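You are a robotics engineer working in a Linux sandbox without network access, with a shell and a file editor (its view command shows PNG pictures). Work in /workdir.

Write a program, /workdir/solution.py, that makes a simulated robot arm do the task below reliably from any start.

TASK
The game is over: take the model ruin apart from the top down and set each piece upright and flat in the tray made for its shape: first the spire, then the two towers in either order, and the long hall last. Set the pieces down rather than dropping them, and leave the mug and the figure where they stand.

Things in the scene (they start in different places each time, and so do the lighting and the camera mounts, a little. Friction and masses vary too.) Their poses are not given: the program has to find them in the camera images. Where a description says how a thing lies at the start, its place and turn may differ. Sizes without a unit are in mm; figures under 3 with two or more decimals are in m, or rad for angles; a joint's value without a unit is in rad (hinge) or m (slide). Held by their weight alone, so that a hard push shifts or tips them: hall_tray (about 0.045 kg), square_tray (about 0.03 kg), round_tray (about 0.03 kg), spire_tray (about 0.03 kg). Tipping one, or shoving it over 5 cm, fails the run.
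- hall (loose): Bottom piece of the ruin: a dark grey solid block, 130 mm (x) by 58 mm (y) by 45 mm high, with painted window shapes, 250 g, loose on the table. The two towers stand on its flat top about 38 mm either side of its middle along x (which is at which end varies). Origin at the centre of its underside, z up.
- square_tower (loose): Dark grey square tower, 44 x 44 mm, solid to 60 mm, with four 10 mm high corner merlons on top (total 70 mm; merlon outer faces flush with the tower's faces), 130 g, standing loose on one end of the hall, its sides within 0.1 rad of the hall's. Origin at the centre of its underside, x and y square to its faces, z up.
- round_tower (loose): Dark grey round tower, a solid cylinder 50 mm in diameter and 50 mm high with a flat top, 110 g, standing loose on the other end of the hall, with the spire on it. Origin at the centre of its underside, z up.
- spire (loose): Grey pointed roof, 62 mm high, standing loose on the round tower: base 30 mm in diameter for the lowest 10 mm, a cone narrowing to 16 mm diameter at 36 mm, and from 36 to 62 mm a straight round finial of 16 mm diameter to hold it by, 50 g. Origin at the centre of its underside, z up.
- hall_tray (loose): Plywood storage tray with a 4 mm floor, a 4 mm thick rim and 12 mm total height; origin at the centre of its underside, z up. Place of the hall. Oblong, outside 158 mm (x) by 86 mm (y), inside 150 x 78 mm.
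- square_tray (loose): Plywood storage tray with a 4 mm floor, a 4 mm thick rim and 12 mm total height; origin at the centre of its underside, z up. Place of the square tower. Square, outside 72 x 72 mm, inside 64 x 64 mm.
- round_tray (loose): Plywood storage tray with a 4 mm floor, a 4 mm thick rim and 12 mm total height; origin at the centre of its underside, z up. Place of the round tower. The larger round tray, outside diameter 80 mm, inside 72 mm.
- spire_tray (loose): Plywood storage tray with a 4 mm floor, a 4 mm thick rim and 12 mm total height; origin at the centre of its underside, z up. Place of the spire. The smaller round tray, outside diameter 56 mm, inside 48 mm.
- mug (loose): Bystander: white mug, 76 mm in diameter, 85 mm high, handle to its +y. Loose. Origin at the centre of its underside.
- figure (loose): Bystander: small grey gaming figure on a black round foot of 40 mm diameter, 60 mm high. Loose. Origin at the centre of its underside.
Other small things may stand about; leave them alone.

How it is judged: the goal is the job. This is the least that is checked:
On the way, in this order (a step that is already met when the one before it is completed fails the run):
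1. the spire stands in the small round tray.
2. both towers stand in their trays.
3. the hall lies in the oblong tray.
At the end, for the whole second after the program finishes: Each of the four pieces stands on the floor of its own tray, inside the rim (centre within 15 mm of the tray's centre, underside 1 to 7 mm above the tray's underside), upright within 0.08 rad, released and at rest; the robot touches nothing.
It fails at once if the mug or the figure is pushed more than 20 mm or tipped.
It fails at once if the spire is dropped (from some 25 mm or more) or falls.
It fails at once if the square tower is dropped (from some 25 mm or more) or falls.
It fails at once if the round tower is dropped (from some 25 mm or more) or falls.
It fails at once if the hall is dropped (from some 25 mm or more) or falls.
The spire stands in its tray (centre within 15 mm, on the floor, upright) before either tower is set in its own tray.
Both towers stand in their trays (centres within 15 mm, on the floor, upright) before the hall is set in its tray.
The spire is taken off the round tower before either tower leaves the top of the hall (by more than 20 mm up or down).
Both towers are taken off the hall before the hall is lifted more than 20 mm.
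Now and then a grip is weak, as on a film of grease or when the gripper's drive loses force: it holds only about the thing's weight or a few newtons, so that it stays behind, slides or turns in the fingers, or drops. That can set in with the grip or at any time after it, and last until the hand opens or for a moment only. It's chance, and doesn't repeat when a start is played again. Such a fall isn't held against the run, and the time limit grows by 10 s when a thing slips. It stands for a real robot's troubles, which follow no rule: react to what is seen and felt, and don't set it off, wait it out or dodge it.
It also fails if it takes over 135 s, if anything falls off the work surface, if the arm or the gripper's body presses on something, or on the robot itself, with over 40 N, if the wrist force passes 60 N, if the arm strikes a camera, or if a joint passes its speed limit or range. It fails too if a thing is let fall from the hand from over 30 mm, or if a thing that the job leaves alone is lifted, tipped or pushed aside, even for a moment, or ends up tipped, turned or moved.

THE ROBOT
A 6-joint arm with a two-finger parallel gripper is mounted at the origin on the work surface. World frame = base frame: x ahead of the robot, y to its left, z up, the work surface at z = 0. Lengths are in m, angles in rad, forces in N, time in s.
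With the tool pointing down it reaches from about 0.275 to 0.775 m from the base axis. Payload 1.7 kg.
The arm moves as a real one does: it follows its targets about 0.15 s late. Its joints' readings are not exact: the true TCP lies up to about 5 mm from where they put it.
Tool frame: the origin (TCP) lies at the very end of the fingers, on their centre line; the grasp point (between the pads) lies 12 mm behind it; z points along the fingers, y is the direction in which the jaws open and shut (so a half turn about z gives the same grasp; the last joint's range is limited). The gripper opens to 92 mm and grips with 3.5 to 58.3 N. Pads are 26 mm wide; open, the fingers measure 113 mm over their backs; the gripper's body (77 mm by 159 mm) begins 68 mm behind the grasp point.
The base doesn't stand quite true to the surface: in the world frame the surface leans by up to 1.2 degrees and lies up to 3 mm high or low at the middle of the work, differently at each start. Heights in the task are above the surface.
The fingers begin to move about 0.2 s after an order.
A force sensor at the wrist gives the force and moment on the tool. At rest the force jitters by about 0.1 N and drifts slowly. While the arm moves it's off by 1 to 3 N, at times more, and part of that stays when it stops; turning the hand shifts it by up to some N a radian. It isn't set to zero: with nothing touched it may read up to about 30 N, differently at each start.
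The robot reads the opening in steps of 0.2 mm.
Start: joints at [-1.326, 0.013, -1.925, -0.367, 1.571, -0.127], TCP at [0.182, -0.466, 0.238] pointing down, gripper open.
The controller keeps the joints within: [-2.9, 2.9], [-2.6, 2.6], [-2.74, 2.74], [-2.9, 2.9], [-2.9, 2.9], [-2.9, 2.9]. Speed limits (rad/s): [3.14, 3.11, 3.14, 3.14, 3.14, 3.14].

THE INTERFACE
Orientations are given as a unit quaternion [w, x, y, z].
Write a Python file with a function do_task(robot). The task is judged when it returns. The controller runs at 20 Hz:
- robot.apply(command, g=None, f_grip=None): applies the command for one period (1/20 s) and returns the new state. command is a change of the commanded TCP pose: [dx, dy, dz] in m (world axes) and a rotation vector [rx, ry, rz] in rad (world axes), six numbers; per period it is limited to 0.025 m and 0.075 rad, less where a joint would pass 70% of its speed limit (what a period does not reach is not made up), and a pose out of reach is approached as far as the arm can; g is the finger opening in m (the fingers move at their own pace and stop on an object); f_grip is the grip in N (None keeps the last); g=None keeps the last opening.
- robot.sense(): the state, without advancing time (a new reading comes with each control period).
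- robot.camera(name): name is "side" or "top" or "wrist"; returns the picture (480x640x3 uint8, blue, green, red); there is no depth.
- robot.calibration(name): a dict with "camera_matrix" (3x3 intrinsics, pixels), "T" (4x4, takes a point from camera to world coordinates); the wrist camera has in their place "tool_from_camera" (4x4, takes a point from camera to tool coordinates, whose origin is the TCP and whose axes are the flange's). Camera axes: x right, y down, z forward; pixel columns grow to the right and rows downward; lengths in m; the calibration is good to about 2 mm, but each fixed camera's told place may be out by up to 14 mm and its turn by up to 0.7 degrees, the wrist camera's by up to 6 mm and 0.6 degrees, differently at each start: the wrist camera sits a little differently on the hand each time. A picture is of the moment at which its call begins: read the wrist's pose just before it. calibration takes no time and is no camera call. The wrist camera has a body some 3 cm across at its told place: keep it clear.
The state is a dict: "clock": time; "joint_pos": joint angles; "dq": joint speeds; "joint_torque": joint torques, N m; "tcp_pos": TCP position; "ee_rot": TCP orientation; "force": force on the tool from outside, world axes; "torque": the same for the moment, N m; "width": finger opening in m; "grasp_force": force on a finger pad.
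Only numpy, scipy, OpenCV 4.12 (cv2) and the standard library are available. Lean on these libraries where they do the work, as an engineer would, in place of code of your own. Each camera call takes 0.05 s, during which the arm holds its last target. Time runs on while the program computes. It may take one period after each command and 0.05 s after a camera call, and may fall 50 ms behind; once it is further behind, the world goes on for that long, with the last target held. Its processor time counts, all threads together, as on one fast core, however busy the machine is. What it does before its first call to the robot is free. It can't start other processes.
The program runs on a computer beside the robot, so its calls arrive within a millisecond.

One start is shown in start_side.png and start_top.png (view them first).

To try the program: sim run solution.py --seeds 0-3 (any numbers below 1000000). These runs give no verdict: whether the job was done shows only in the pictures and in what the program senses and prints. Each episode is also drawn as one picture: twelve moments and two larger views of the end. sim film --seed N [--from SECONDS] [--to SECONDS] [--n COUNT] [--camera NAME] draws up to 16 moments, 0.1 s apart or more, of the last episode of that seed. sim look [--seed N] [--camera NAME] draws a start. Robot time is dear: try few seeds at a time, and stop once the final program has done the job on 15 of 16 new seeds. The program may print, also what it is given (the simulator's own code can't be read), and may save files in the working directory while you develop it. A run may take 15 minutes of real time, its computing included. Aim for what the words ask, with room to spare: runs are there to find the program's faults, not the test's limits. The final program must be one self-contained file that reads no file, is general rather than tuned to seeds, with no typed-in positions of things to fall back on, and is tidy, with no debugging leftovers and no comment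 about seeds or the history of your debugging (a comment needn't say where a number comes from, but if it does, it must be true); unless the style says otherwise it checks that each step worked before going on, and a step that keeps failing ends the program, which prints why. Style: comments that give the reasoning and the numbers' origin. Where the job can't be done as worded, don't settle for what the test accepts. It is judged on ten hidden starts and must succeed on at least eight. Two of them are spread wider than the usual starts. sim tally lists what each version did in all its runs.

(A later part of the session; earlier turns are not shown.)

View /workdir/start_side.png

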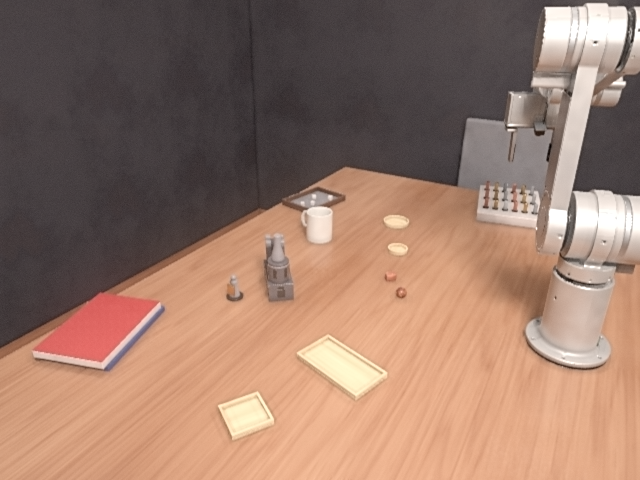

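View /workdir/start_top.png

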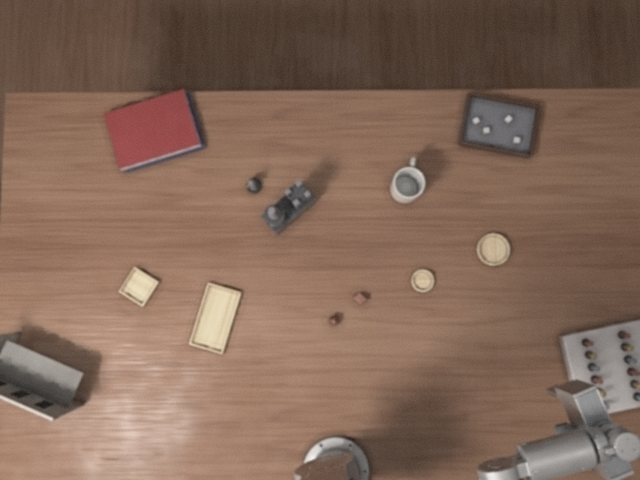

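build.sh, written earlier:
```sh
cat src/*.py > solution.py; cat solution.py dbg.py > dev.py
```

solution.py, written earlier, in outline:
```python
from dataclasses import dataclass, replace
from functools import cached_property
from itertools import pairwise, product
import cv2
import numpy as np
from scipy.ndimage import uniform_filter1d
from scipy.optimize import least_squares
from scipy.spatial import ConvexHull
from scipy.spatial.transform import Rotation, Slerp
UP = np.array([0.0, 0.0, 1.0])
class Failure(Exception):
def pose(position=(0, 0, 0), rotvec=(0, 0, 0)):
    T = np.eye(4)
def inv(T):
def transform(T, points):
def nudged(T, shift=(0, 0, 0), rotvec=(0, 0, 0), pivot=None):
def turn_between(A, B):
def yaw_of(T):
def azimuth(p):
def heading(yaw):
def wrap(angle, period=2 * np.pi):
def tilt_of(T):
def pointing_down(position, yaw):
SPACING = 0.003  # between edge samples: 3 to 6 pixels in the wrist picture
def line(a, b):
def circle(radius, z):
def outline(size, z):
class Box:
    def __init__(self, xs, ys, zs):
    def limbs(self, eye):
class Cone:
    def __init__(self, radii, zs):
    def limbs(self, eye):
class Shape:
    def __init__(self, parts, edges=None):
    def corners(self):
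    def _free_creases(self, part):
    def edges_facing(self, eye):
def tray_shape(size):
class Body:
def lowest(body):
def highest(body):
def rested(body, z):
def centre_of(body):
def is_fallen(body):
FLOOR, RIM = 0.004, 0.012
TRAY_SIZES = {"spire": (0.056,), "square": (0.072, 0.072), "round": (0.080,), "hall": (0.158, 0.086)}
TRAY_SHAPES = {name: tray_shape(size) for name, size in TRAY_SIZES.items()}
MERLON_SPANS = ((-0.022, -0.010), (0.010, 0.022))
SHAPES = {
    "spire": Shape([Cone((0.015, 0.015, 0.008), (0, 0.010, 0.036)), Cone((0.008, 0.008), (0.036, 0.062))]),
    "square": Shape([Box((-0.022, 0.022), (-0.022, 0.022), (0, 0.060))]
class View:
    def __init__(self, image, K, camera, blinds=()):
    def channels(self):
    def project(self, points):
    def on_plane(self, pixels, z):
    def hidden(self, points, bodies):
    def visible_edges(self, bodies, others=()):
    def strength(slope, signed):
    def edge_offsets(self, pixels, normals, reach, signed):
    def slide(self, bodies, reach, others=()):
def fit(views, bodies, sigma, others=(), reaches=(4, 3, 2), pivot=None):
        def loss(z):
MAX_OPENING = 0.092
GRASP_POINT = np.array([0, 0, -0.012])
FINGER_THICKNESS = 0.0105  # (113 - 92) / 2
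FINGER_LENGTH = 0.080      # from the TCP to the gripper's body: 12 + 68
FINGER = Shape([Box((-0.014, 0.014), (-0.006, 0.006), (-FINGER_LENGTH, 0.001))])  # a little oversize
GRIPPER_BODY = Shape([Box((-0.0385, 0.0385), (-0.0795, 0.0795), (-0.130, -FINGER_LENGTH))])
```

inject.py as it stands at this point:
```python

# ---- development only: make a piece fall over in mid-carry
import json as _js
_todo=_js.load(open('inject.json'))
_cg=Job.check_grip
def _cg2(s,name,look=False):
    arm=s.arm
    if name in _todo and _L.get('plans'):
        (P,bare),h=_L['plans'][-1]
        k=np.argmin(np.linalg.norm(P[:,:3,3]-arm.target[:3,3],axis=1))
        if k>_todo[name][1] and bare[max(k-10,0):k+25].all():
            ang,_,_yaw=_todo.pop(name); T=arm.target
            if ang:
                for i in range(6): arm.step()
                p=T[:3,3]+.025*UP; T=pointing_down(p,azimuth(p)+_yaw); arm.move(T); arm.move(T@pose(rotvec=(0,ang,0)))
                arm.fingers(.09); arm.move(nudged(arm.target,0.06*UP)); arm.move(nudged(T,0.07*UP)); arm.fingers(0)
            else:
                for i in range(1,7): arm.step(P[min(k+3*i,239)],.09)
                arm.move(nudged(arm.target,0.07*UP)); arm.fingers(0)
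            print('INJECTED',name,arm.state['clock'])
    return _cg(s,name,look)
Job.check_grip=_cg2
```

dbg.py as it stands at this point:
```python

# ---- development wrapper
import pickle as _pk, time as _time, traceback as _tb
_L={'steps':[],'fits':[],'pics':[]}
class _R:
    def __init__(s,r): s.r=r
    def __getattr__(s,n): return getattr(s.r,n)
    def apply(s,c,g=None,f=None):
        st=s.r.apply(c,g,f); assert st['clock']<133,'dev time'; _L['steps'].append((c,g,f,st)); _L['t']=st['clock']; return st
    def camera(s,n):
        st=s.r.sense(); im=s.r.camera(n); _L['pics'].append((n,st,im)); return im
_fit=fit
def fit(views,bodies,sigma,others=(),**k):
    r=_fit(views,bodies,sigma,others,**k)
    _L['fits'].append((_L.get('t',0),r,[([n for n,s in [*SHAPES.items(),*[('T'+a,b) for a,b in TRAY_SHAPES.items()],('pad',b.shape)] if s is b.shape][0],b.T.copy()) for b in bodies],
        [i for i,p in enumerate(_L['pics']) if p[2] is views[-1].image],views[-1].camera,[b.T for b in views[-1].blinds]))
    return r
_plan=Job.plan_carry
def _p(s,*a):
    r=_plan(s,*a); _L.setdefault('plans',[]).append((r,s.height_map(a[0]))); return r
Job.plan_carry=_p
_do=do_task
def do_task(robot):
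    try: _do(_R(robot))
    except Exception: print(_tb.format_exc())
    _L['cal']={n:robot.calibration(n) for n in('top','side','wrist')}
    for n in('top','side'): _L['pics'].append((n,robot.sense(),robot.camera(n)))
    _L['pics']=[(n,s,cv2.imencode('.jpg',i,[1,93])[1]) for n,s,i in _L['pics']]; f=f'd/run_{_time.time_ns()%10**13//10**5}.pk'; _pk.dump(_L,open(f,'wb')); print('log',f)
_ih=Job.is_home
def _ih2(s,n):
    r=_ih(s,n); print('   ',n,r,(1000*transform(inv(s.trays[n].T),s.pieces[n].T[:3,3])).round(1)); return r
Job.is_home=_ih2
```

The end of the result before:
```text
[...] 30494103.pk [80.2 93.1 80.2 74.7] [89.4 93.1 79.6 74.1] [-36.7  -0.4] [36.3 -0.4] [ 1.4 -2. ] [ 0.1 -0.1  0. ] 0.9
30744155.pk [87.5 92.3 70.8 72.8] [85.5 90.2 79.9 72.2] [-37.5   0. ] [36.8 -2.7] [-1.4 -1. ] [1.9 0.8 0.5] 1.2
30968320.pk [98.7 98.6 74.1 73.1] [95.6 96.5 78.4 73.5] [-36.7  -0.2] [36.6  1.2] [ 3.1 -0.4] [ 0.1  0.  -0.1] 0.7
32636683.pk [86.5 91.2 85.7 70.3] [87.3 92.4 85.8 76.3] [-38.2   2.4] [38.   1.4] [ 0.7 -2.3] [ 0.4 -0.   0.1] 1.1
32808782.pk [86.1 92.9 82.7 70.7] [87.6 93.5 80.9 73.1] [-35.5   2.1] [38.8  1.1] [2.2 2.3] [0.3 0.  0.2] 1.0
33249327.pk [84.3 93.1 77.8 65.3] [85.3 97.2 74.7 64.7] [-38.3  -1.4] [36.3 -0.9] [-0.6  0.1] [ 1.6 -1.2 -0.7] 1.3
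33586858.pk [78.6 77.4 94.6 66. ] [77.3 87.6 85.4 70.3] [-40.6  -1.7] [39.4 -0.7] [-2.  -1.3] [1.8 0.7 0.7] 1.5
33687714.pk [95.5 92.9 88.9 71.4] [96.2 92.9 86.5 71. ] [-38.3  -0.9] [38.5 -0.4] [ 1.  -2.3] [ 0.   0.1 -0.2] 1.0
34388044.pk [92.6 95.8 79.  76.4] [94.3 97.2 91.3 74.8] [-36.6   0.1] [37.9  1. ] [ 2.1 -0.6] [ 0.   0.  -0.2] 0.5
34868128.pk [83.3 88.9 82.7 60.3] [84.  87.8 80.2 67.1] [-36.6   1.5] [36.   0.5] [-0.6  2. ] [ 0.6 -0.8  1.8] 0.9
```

```bash
cd /workdir; mv d/run* old; python3 - <<'E'
s=open('inject.py').read()
s=s.replace("        if k>_todo[name][1] and","""        if _todo[name][1]<1:
            if np.linalg.norm(P[k,:2,3]-P[-1,:2,3])<_todo[name][1]:
                _todo.pop(name); arm.settle(); arm.fingers(.09); arm.move(nudged(arm.target,0.07*UP)); arm.fingers(0); print('INJECTED rim',name)
        elif k>_todo[name][1] and""")
open('inject.py','w').write(s)
E
sh build.sh; echo '{"spire":[-0.9,100,0.4]}' > inject.json; sim run inj.py --seeds 205; echo '{"spire":[0,0.022,0],"square":[0,0.026,0],"round":[0,0.028,0]}' > inject.json; sim run inj.py --seeds 202
```

```text
seed 205: ran (13.12 s, 0.67 s of it while the program computed)
  peaks (forces smoothed over 0.04 s; joint_speed as a share of its limit): {'wrist_N': 0.62, 'joint_speed': 0.25}
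  printed:
    Traceback (most recent call last):
      File "/workdir/inj.py", line 1364, in do_task
        try: _do(_R(robot))
             ~~~^^^^^^^^^^^
      File "/workdir/inj.py", line 1338, in do_task
        job.run()
        ~~~~~~~^^
      File "/workdir/inj.py", line 1330, in run
        self.survey()
        ~~~~~~~~~~~^^
      File "/workdir/inj.py", line 830, in survey
        self.find_ruin(view, xy, turn)
        ~~~~~~~~~~~~~~^^^^^^^^^^^^^^^^
      File "/workdir/inj.py", line 863, in find_ruin
        if self.fit_ruin([view]) > 0.45:
           ~~~~~~~~~~~~~^^^^^^^^
      File "/workdir/inj.py", line 872, in fit_ruin
        support = np.mean([self.refit(name, views) for name in self.pieces])
                           ~~~~~~~~~~^^^^^^^^^^^^^
      File "/workdir/inj.py", line 798, in refit
        results = [attempt((0, 0, 0), (6, 4, 3, 2))]
                   ~~~~~~~^^^^^^^^^^^^^^^^^^^^^^^^^
      File "/workdir/inj.py", line 796, in attempt
        return fit(views, [guess], sigma, self.others(name), reaches), guess.T
               ~~~^^^^^^^^^^^^^^^^^^^^^^^^^^^^^^^^^^^^^^^^^^^^^^^^^^^
    TypeError: fit() takes from 3 to 4 positional arguments but 5 were given
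    
    log d/run_36242813.pk
seed 205 drawn, picture: /workdir/pics/film_30_205.png
1 run
seed 202: ran (9.34 s, 0.74 s of it while the program computed)
  peaks (forces smoothed over 0.04 s; joint_speed as a share of its limit): {'wrist_N': 0.63, 'joint_speed': 0.27}
  printed:
    Traceback (most recent call last):
      File "/workdir/inj.py", line 1364, in do_task
        try: _do(_R(robot))
             ~~~^^^^^^^^^^^
      File "/workdir/inj.py", line 1338, in do_task
        job.run()
        ~~~~~~~^^
      File "/workdir/inj.py", line 1330, in run
        self.survey()
        ~~~~~~~~~~~^^
      File "/workdir/inj.py", line 830, in survey
        self.find_ruin(view, xy, turn)
        ~~~~~~~~~~~~~~^^^^^^^^^^^^^^^^
      File "/workdir/inj.py", line 863, in find_ruin
        if self.fit_ruin([view]) > 0.45:
           ~~~~~~~~~~~~~^^^^^^^^
      File "/workdir/inj.py", line 872, in fit_ruin
        support = np.mean([self.refit(name, views) for name in self.pieces])
                           ~~~~~~~~~~^^^^^^^^^^^^^
      File "/workdir/inj.py", line 798, in refit
        results = [attempt((0, 0, 0), (6, 4, 3, 2))]
                   ~~~~~~~^^^^^^^^^^^^^^^^^^^^^^^^^
      File "/workdir/inj.py", line 796, in attempt
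        return fit(views, [guess], sigma, self.others(name), reaches), guess.T
               ~~~^^^^^^^^^^^^^^^^^^^^^^^^^^^^^^^^^^^^^^^^^^^^^^^^^^^
    TypeError: fit() takes from 3 to 4 positional arguments but 5 were given
    
    log d/run_36371539.pk
seed 202 drawn, picture: /workdir/pics/film_31_202.png
1 run
```

```bash
cd /workdir; rm d/run*; sed -i 's/others=(),\*\*k)/others=(),*a,**k)/; s/sigma,others,\*\*k)/sigma,others,*a,**k)/' dbg.py; sh build.sh; echo '{"spire":[-0.9,100,0.4]}' > inject.json; sim run inj.py --seeds 205; echo '{"spire":[0,0.022,0],"square":[0,0.026,0],"round":[0,0.028,0]}' > inject.json; sim run inj.py --seeds 202
```

```text
seed 205: ran (26.8 s, 1.0 s of it while the program computed)
  peaks (forces smoothed over 0.04 s; joint_speed as a share of its limit): {'wrist_N': 3.05, 'joint_speed': 0.7}
  printed:
     25.4 s: giving up: the arm does not reach [0.599 0.192 0.093]
    log d/run_36863206.pk
seed 205 drawn, picture: /workdir/pics/film_32_205.png
1 run
seed 202: ran (74.58 s, 3.38 s of it while the program computed)
  peaks (forces smoothed over 0.04 s; joint_speed as a share of its limit): {'wrist_N': 4.85, 'joint_speed': 0.43}
  printed:
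    INJECTED rim spire
     24.8 s: the spire is leaving the fingers
     25.3 s: the spire fell out
     30.6 s: found the spire standing
        spire False [-2.2 -9.5  6.6]
     35.2 s: the spire moved in the fingers
        spire False [  4.8 -10.3   8.3]
     42.6 s: the spire was not gripped: the fingers stopped at 0 mm
     48.3 s: found the spire standing
        spire True [-1.4  5.6  3.9]
     48.3 s: the spire stands in its tray
    INJECTED rim square
     58.8 s: the square tower is leaving the fingers
     59.2 s: the square tower fell out
     72.7 s: giving up: the square tower is lost, or lies in a way that cannot be made out
    log d/run_37832667.pk
seed 202 drawn, picture: /workdir/pics/film_33_202.png
1 run
```

```bash
cd /workdir; python3 show.py d/run_37832667.pk 25 49 15 f 2>/dev/null| awk '$2>.55' | cut -c1-90 | uniq -w5; cp m.png m1.png; python3 show.py d/run_37832667.pk 59 75 6 f 2>/dev/null | awk '$2>.5'
```

View /workdir/m1.png

View /workdir/m.png

```text
28.78 0.69 [('spire', array([ 439.8, -461.4,    0.1]))] [-3.7 -3.   0.1]
30.64 0.60 [('spire', array([ 434.5, -460.9,   -1.2]))] [-4.8  0.9  0.1]
33.09 0.57 [('spire', array([ 435.3, -456.2,    0.5]))] [0. 0. 0.]
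34.64 0.58 [('spire', array([-0.7, -0.1, 40.7]))] [-179.5   -0.2  -60. ]
34.79 0.56 [('spire', array([-0.6, -0.2, 40.2]))] [-179.4   -0.3  -60. ]
34.99 0.68 [('spire', array([-2.2, -0.4, 40.7]))] [-178.3   -0.9  -60. ]
35.19 0.70 [('spire', array([ 2.2, -0.6, 37.7]))] [179.5   0.3 -60. ]
35.59 0.60 [('spire', array([ 2.7, -0.6, 37.1]))] [179.5   0.3 -60. ]
35.79 0.77 [('spire', array([ 1.2, -0.4, 37.6]))] [-179.7   -0.1  -60. ]
35.99 0.61 [('spire', array([ 3.9, -0.6, 36.8]))] [178.7   0.8 -60. ]
36.19 0.67 [('spire', array([ 3. , -0.7, 37.2]))] [179.2   0.5 -60. ]
36.39 0.65 [('spire', array([ 2.4, -0.8, 37.4]))] [179.6   0.3 -60. ]
36.59 0.71 [('spire', array([ 1.7, -0.7, 37.8]))] [179.9   0.1 -60. ]
36.79 0.62 [('spire', array([ 1. , -0.7, 38.2]))] [-179.7   -0.1  -60. ]
38.89 0.65 [('spire', array([ 435.9, -456.4,    2.2]))] [0. 0. 0.]
40.89 0.56 [('spire', array([ 440. , -454.1,    2.2]))] [0. 0. 0.]
44.79 0.56 [('spire', array([ 439. , -451.6,    2.3]))] [0. 0. 0.]
46.74 0.81 [('spire', array([ 429.3, -440.2,   -1.6]))] [-3.1 -0.1  0. ]
48.28 0.56 [('spire', array([ 430.9, -436.8,    0.8]))] [0. 0. 0.]
62.64 0.71 [('square', array([519.5, 127. ,   4.8]))] [ 0.   0.  24.1]
62.64 0.83 [('square', array([515.3, 120.6,   7.6]))] [-3.2  6.1 25.4]
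62.64 0.69 [('square', array([519.5, 127. ,   4.8]))] [ 0.   0.  24.2]
62.64 0.85 [('square', array([515.4, 120.4,   8.2]))] [-3.3  6.1 25.4]
62.64 0.67 [('square', array([519.4, 127. ,   4.8]))] [ 0.   0.  23.9]
62.64 0.85 [('square', array([515.4, 120.5,   7.9]))] [-3.2  6.  25.5]
62.64 0.67 [('square', array([519.4, 126.9,   4.9]))] [ 0.   0.  23.8]
62.64 0.83 [('square', array([515.3, 120.7,   7.6]))] [-3.   6.  25.5]
62.64 0.53 [('square', array([532.8,  90.5,  28.9]))] [-115.3   90.     0. ]
62.64 0.58 [('square', array([534.1,  89.7,  35.7]))] [ 44.7  87.1 159.7]
64.37 0.60 [('square', array([519.8, 127. ,   5.4]))] [ 0.   0.  24.8]
64.37 0.85 [('square', array([508.7, 132.5,   7.6]))] [ 8.1  6.8 25. ]
64.37 0.60 [('square', array([519.8, 127. ,   5.4]))] [ 0.   0.  24.8]
64.37 0.85 [('square', array([508.8, 132.5,   7.6]))] [ 8.1  6.8 25. ]
64.37 0.60 [('square', array([519.8, 127. ,   5.5]))] [ 0.   0.  24.7]
64.37 0.85 [('square', array([508.8, 132.5,   7.6]))] [ 8.   6.8 25. ]
64.37 0.63 [('square', array([533. ,  88.9,  36.4]))] [  69.8   82.7 -174.9]
64.37 0.65 [('square', array([532.9,  88.9,  36.2]))] [  69.6   82.7 -175. ]
70.97 0.58 [('square', array([519.6, 126.4,   4.7]))] [ 0.   0.  24.8]
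70.97 0.97 [('square', array([516.9, 109.5,   9. ]))] [-11.5   9.1  25.5]
70.97 0.56 [('square', array([519.6, 126.4,   4.6]))] [ 0.   0.  24.8]
70.97 0.96 [('square', array([516.6, 109.4,   9. ]))] [-11.5   9.3  25.4]
70.97 0.54 [('square', array([533.7,  89.9,  27.9]))] [-118.5   90.     0. ]
70.97 0.55 [('square', array([532.,  90.,  32.]))] [ 55.4  82.  170.8]
70.97 0.58 [('square', array([519.6, 126.4,   4.6]))] [ 0.   0.  24.7]
70.97 0.96 [('square', array([516.7, 109.5,   9. ]))] [-11.5   9.2  25.4]
70.97 0.55 [('square', array([533.8,  89.9,  28.1]))] [-118.6   90.     0. ]
70.97 0.58 [('square', array([531.8,  90.3,  32.7]))] [ 51.   80.5 166.8]
72.71 0.62 [('square', array([519.7, 127. ,   5.2]))] [ 0.   0.  24.5]
72.71 0.86 [('square', array([511.7, 127.5,   6. ]))] [ 3.2  6.1 24.9]
72.71 0.62 [('square', array([519.7, 127. ,   5.2]))] [ 0.   0.  24.5]
72.71 0.86 [('square', array([511.6, 127.6,   6. ]))] [ 3.3  6.2 24.9]
72.71 0.62 [('square', array([519.7, 127. ,   5.1]))] [ 0.   0.  24.3]
72.71 0.86 [('square', array([511.6, 127.5,   6. ]))] [ 3.2  6.2 24.9]
72.71 0.62 [('square', array([519.7, 127. ,   5.1]))] [ 0.   0.  24.4]
72.71 0.86 [('square', array([511.6, 127.6,   6. ]))] [ 3.2  6.2 24.9]
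72.71 0.65 [('square', array([534.7,  89.6,  37.9]))] [ 39.9  84.9 155.6]
```

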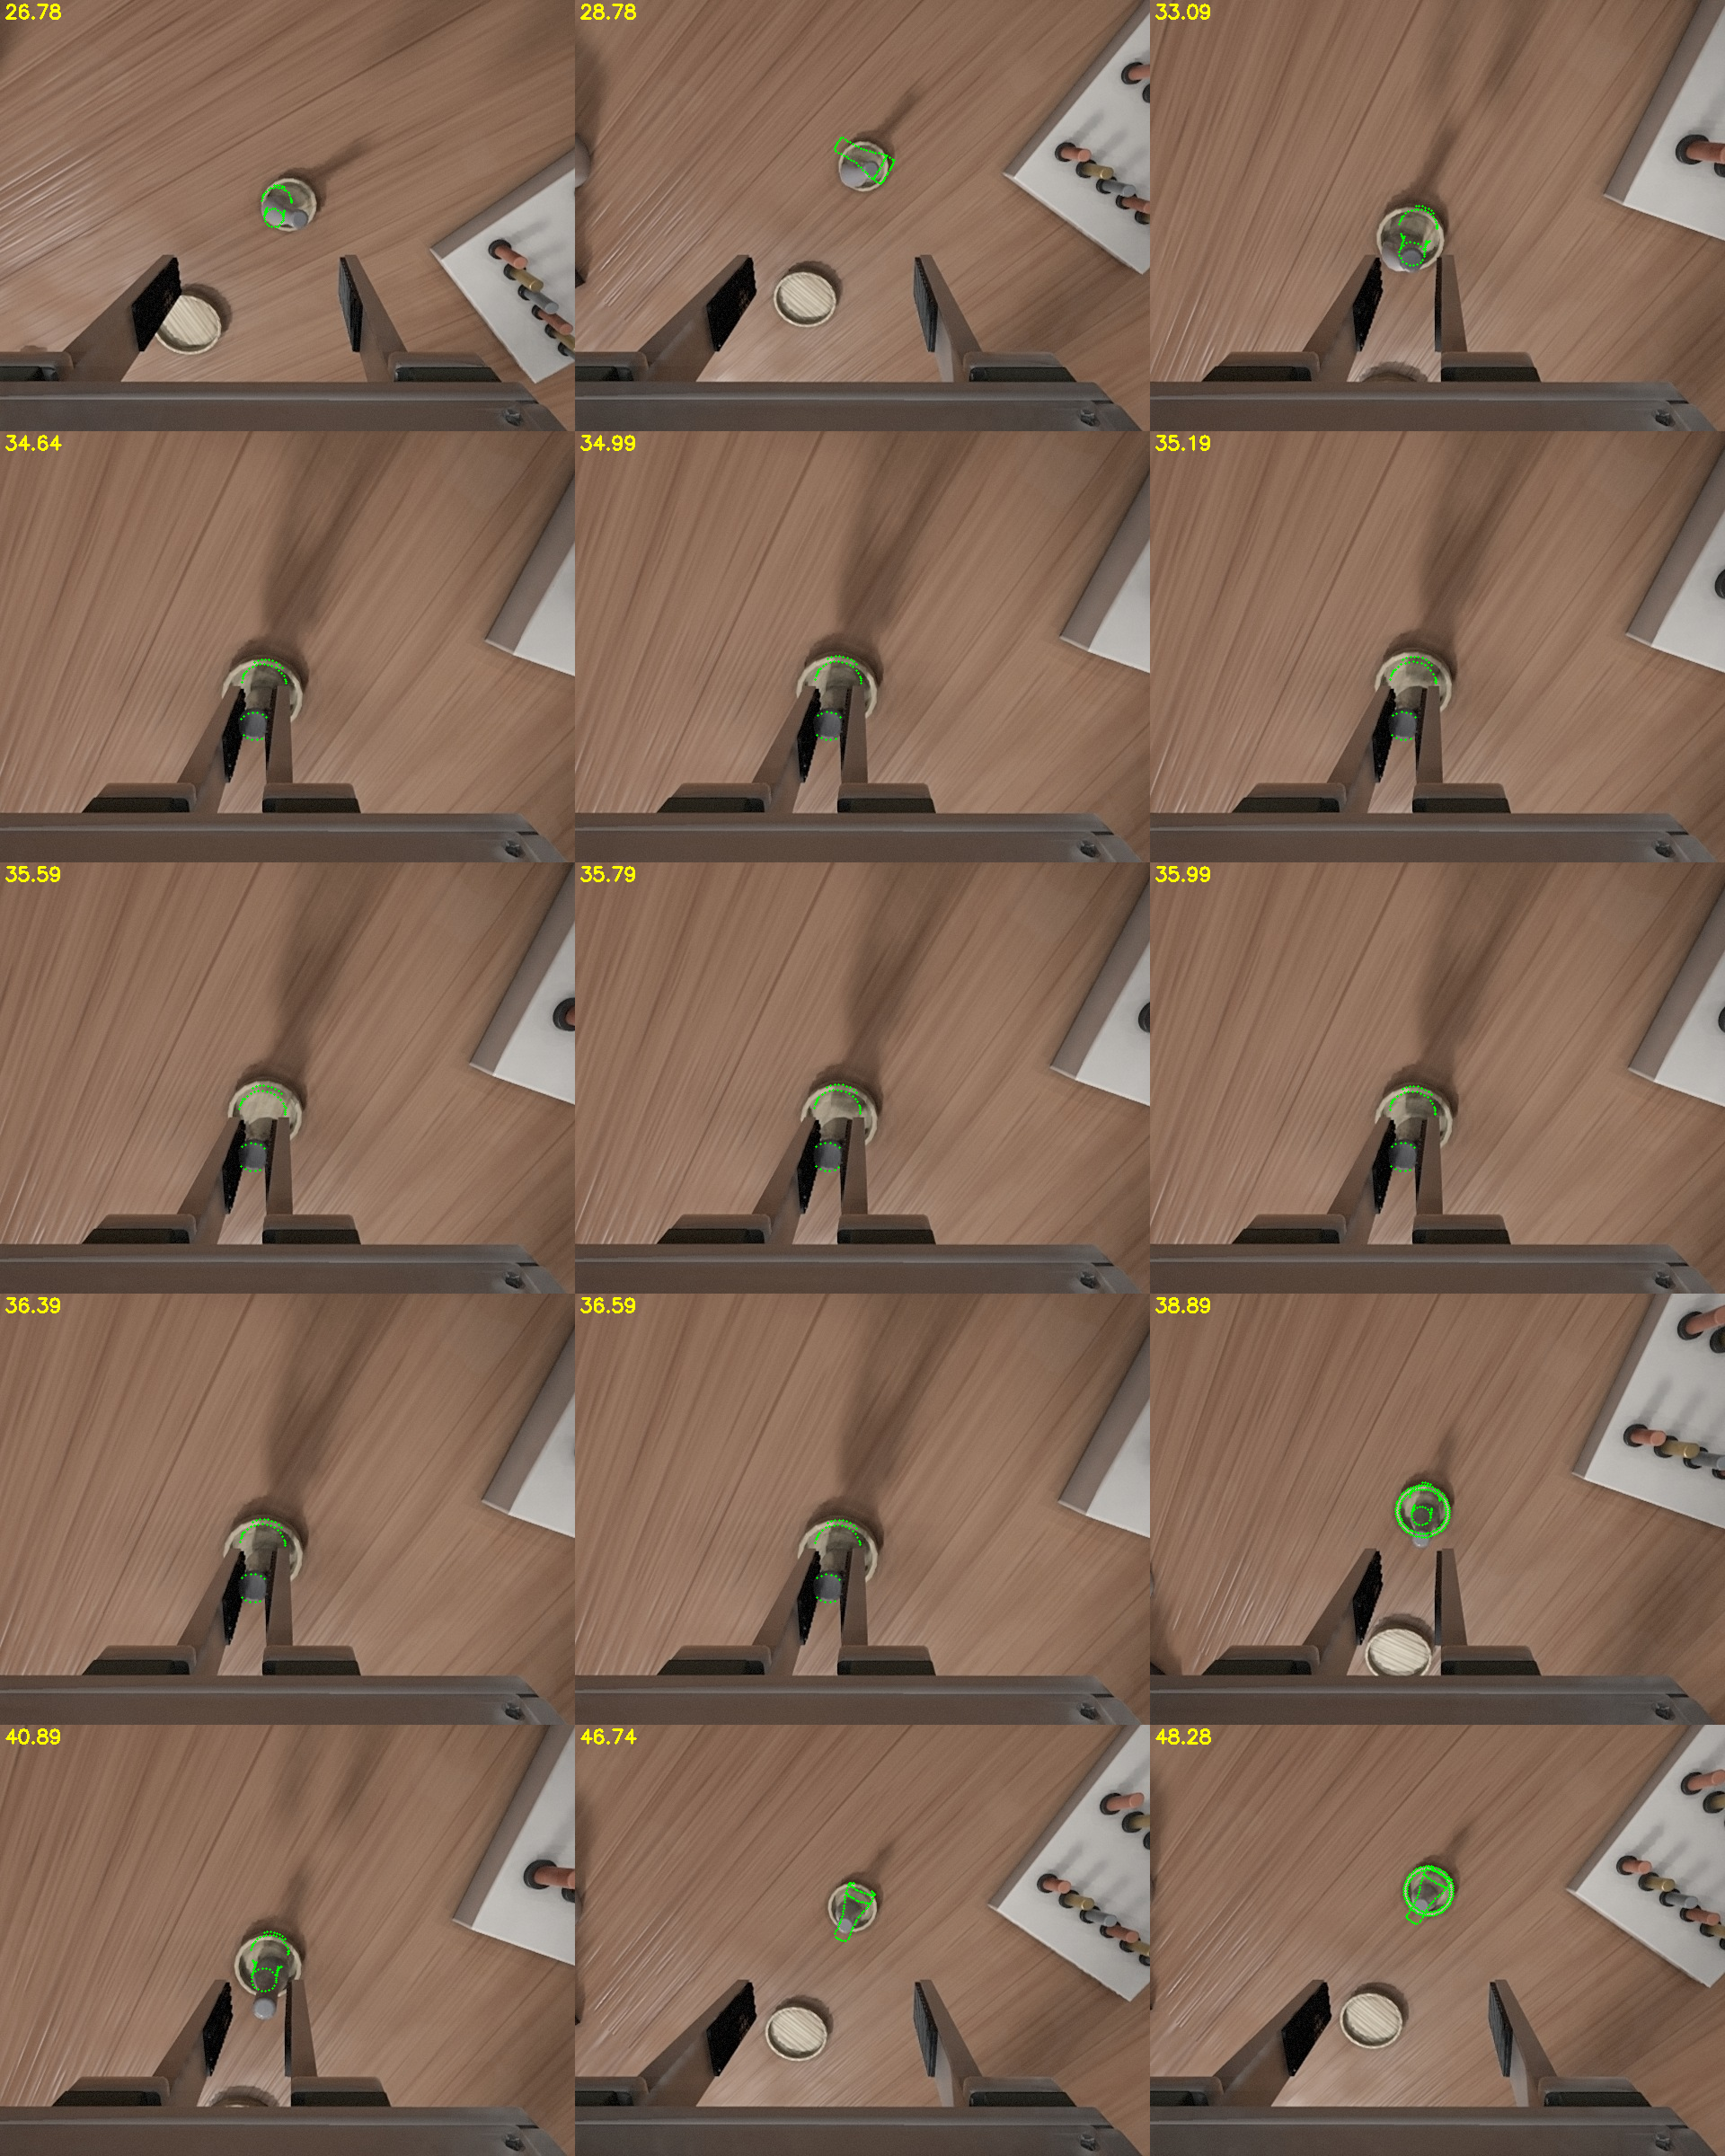

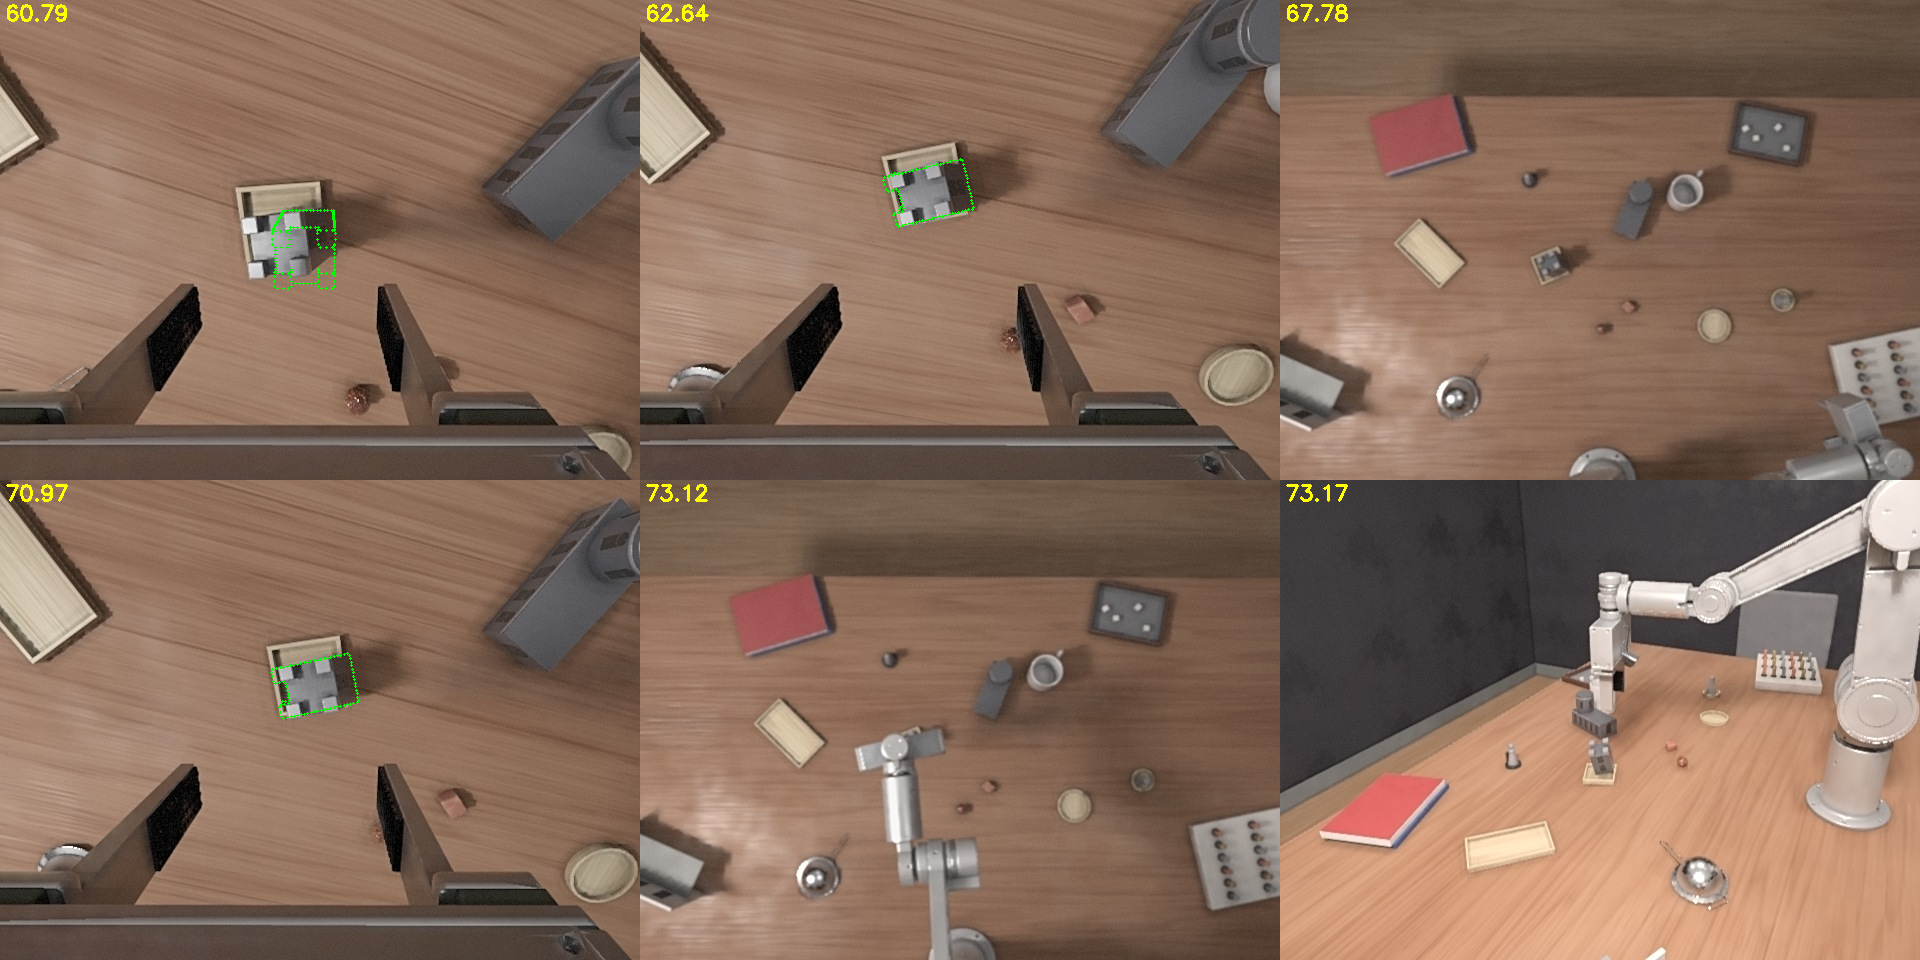

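```bash
cd /workdir; python3 - <<'E'
from solution import *
import pickle
T=[]
for f,ts in (('d/run_37832667.pk',(28.78,46.74,62.64)),('old/run_29109628.pk',(53.64,)),('old/run_19856906.pk',(57.97,)),('old/run_30272271.pk',(22.2,))):
    L=pickle.load(open(f,'rb'))
    for t in ts:
        im=cv2.imdecode(min(L['pics'],key=lambda p:abs(p[1]['clock']-t))[2],1)
        r,y,w,b=colour_cues(im);v=lambda a:cv2.cvtColor(np.clip(a,0,255).astype(np.uint8),8)
        T.append(np.hstack([x[80:360,130:530] for x in(im,v(w*200),v(128+b*200),v((dark_grey(im)>.35)*255),v((w<.45)*255))]))
cv2.imwrite('m.png',np.vstack(T))
E
```

View /workdir/m.png

```text
Traceback (most recent call last):
  File "<stdin>", line 5, in <module>
FileNotFoundError: [Errno 2] No such file or directory: 'old/run_19856906.pk'
```

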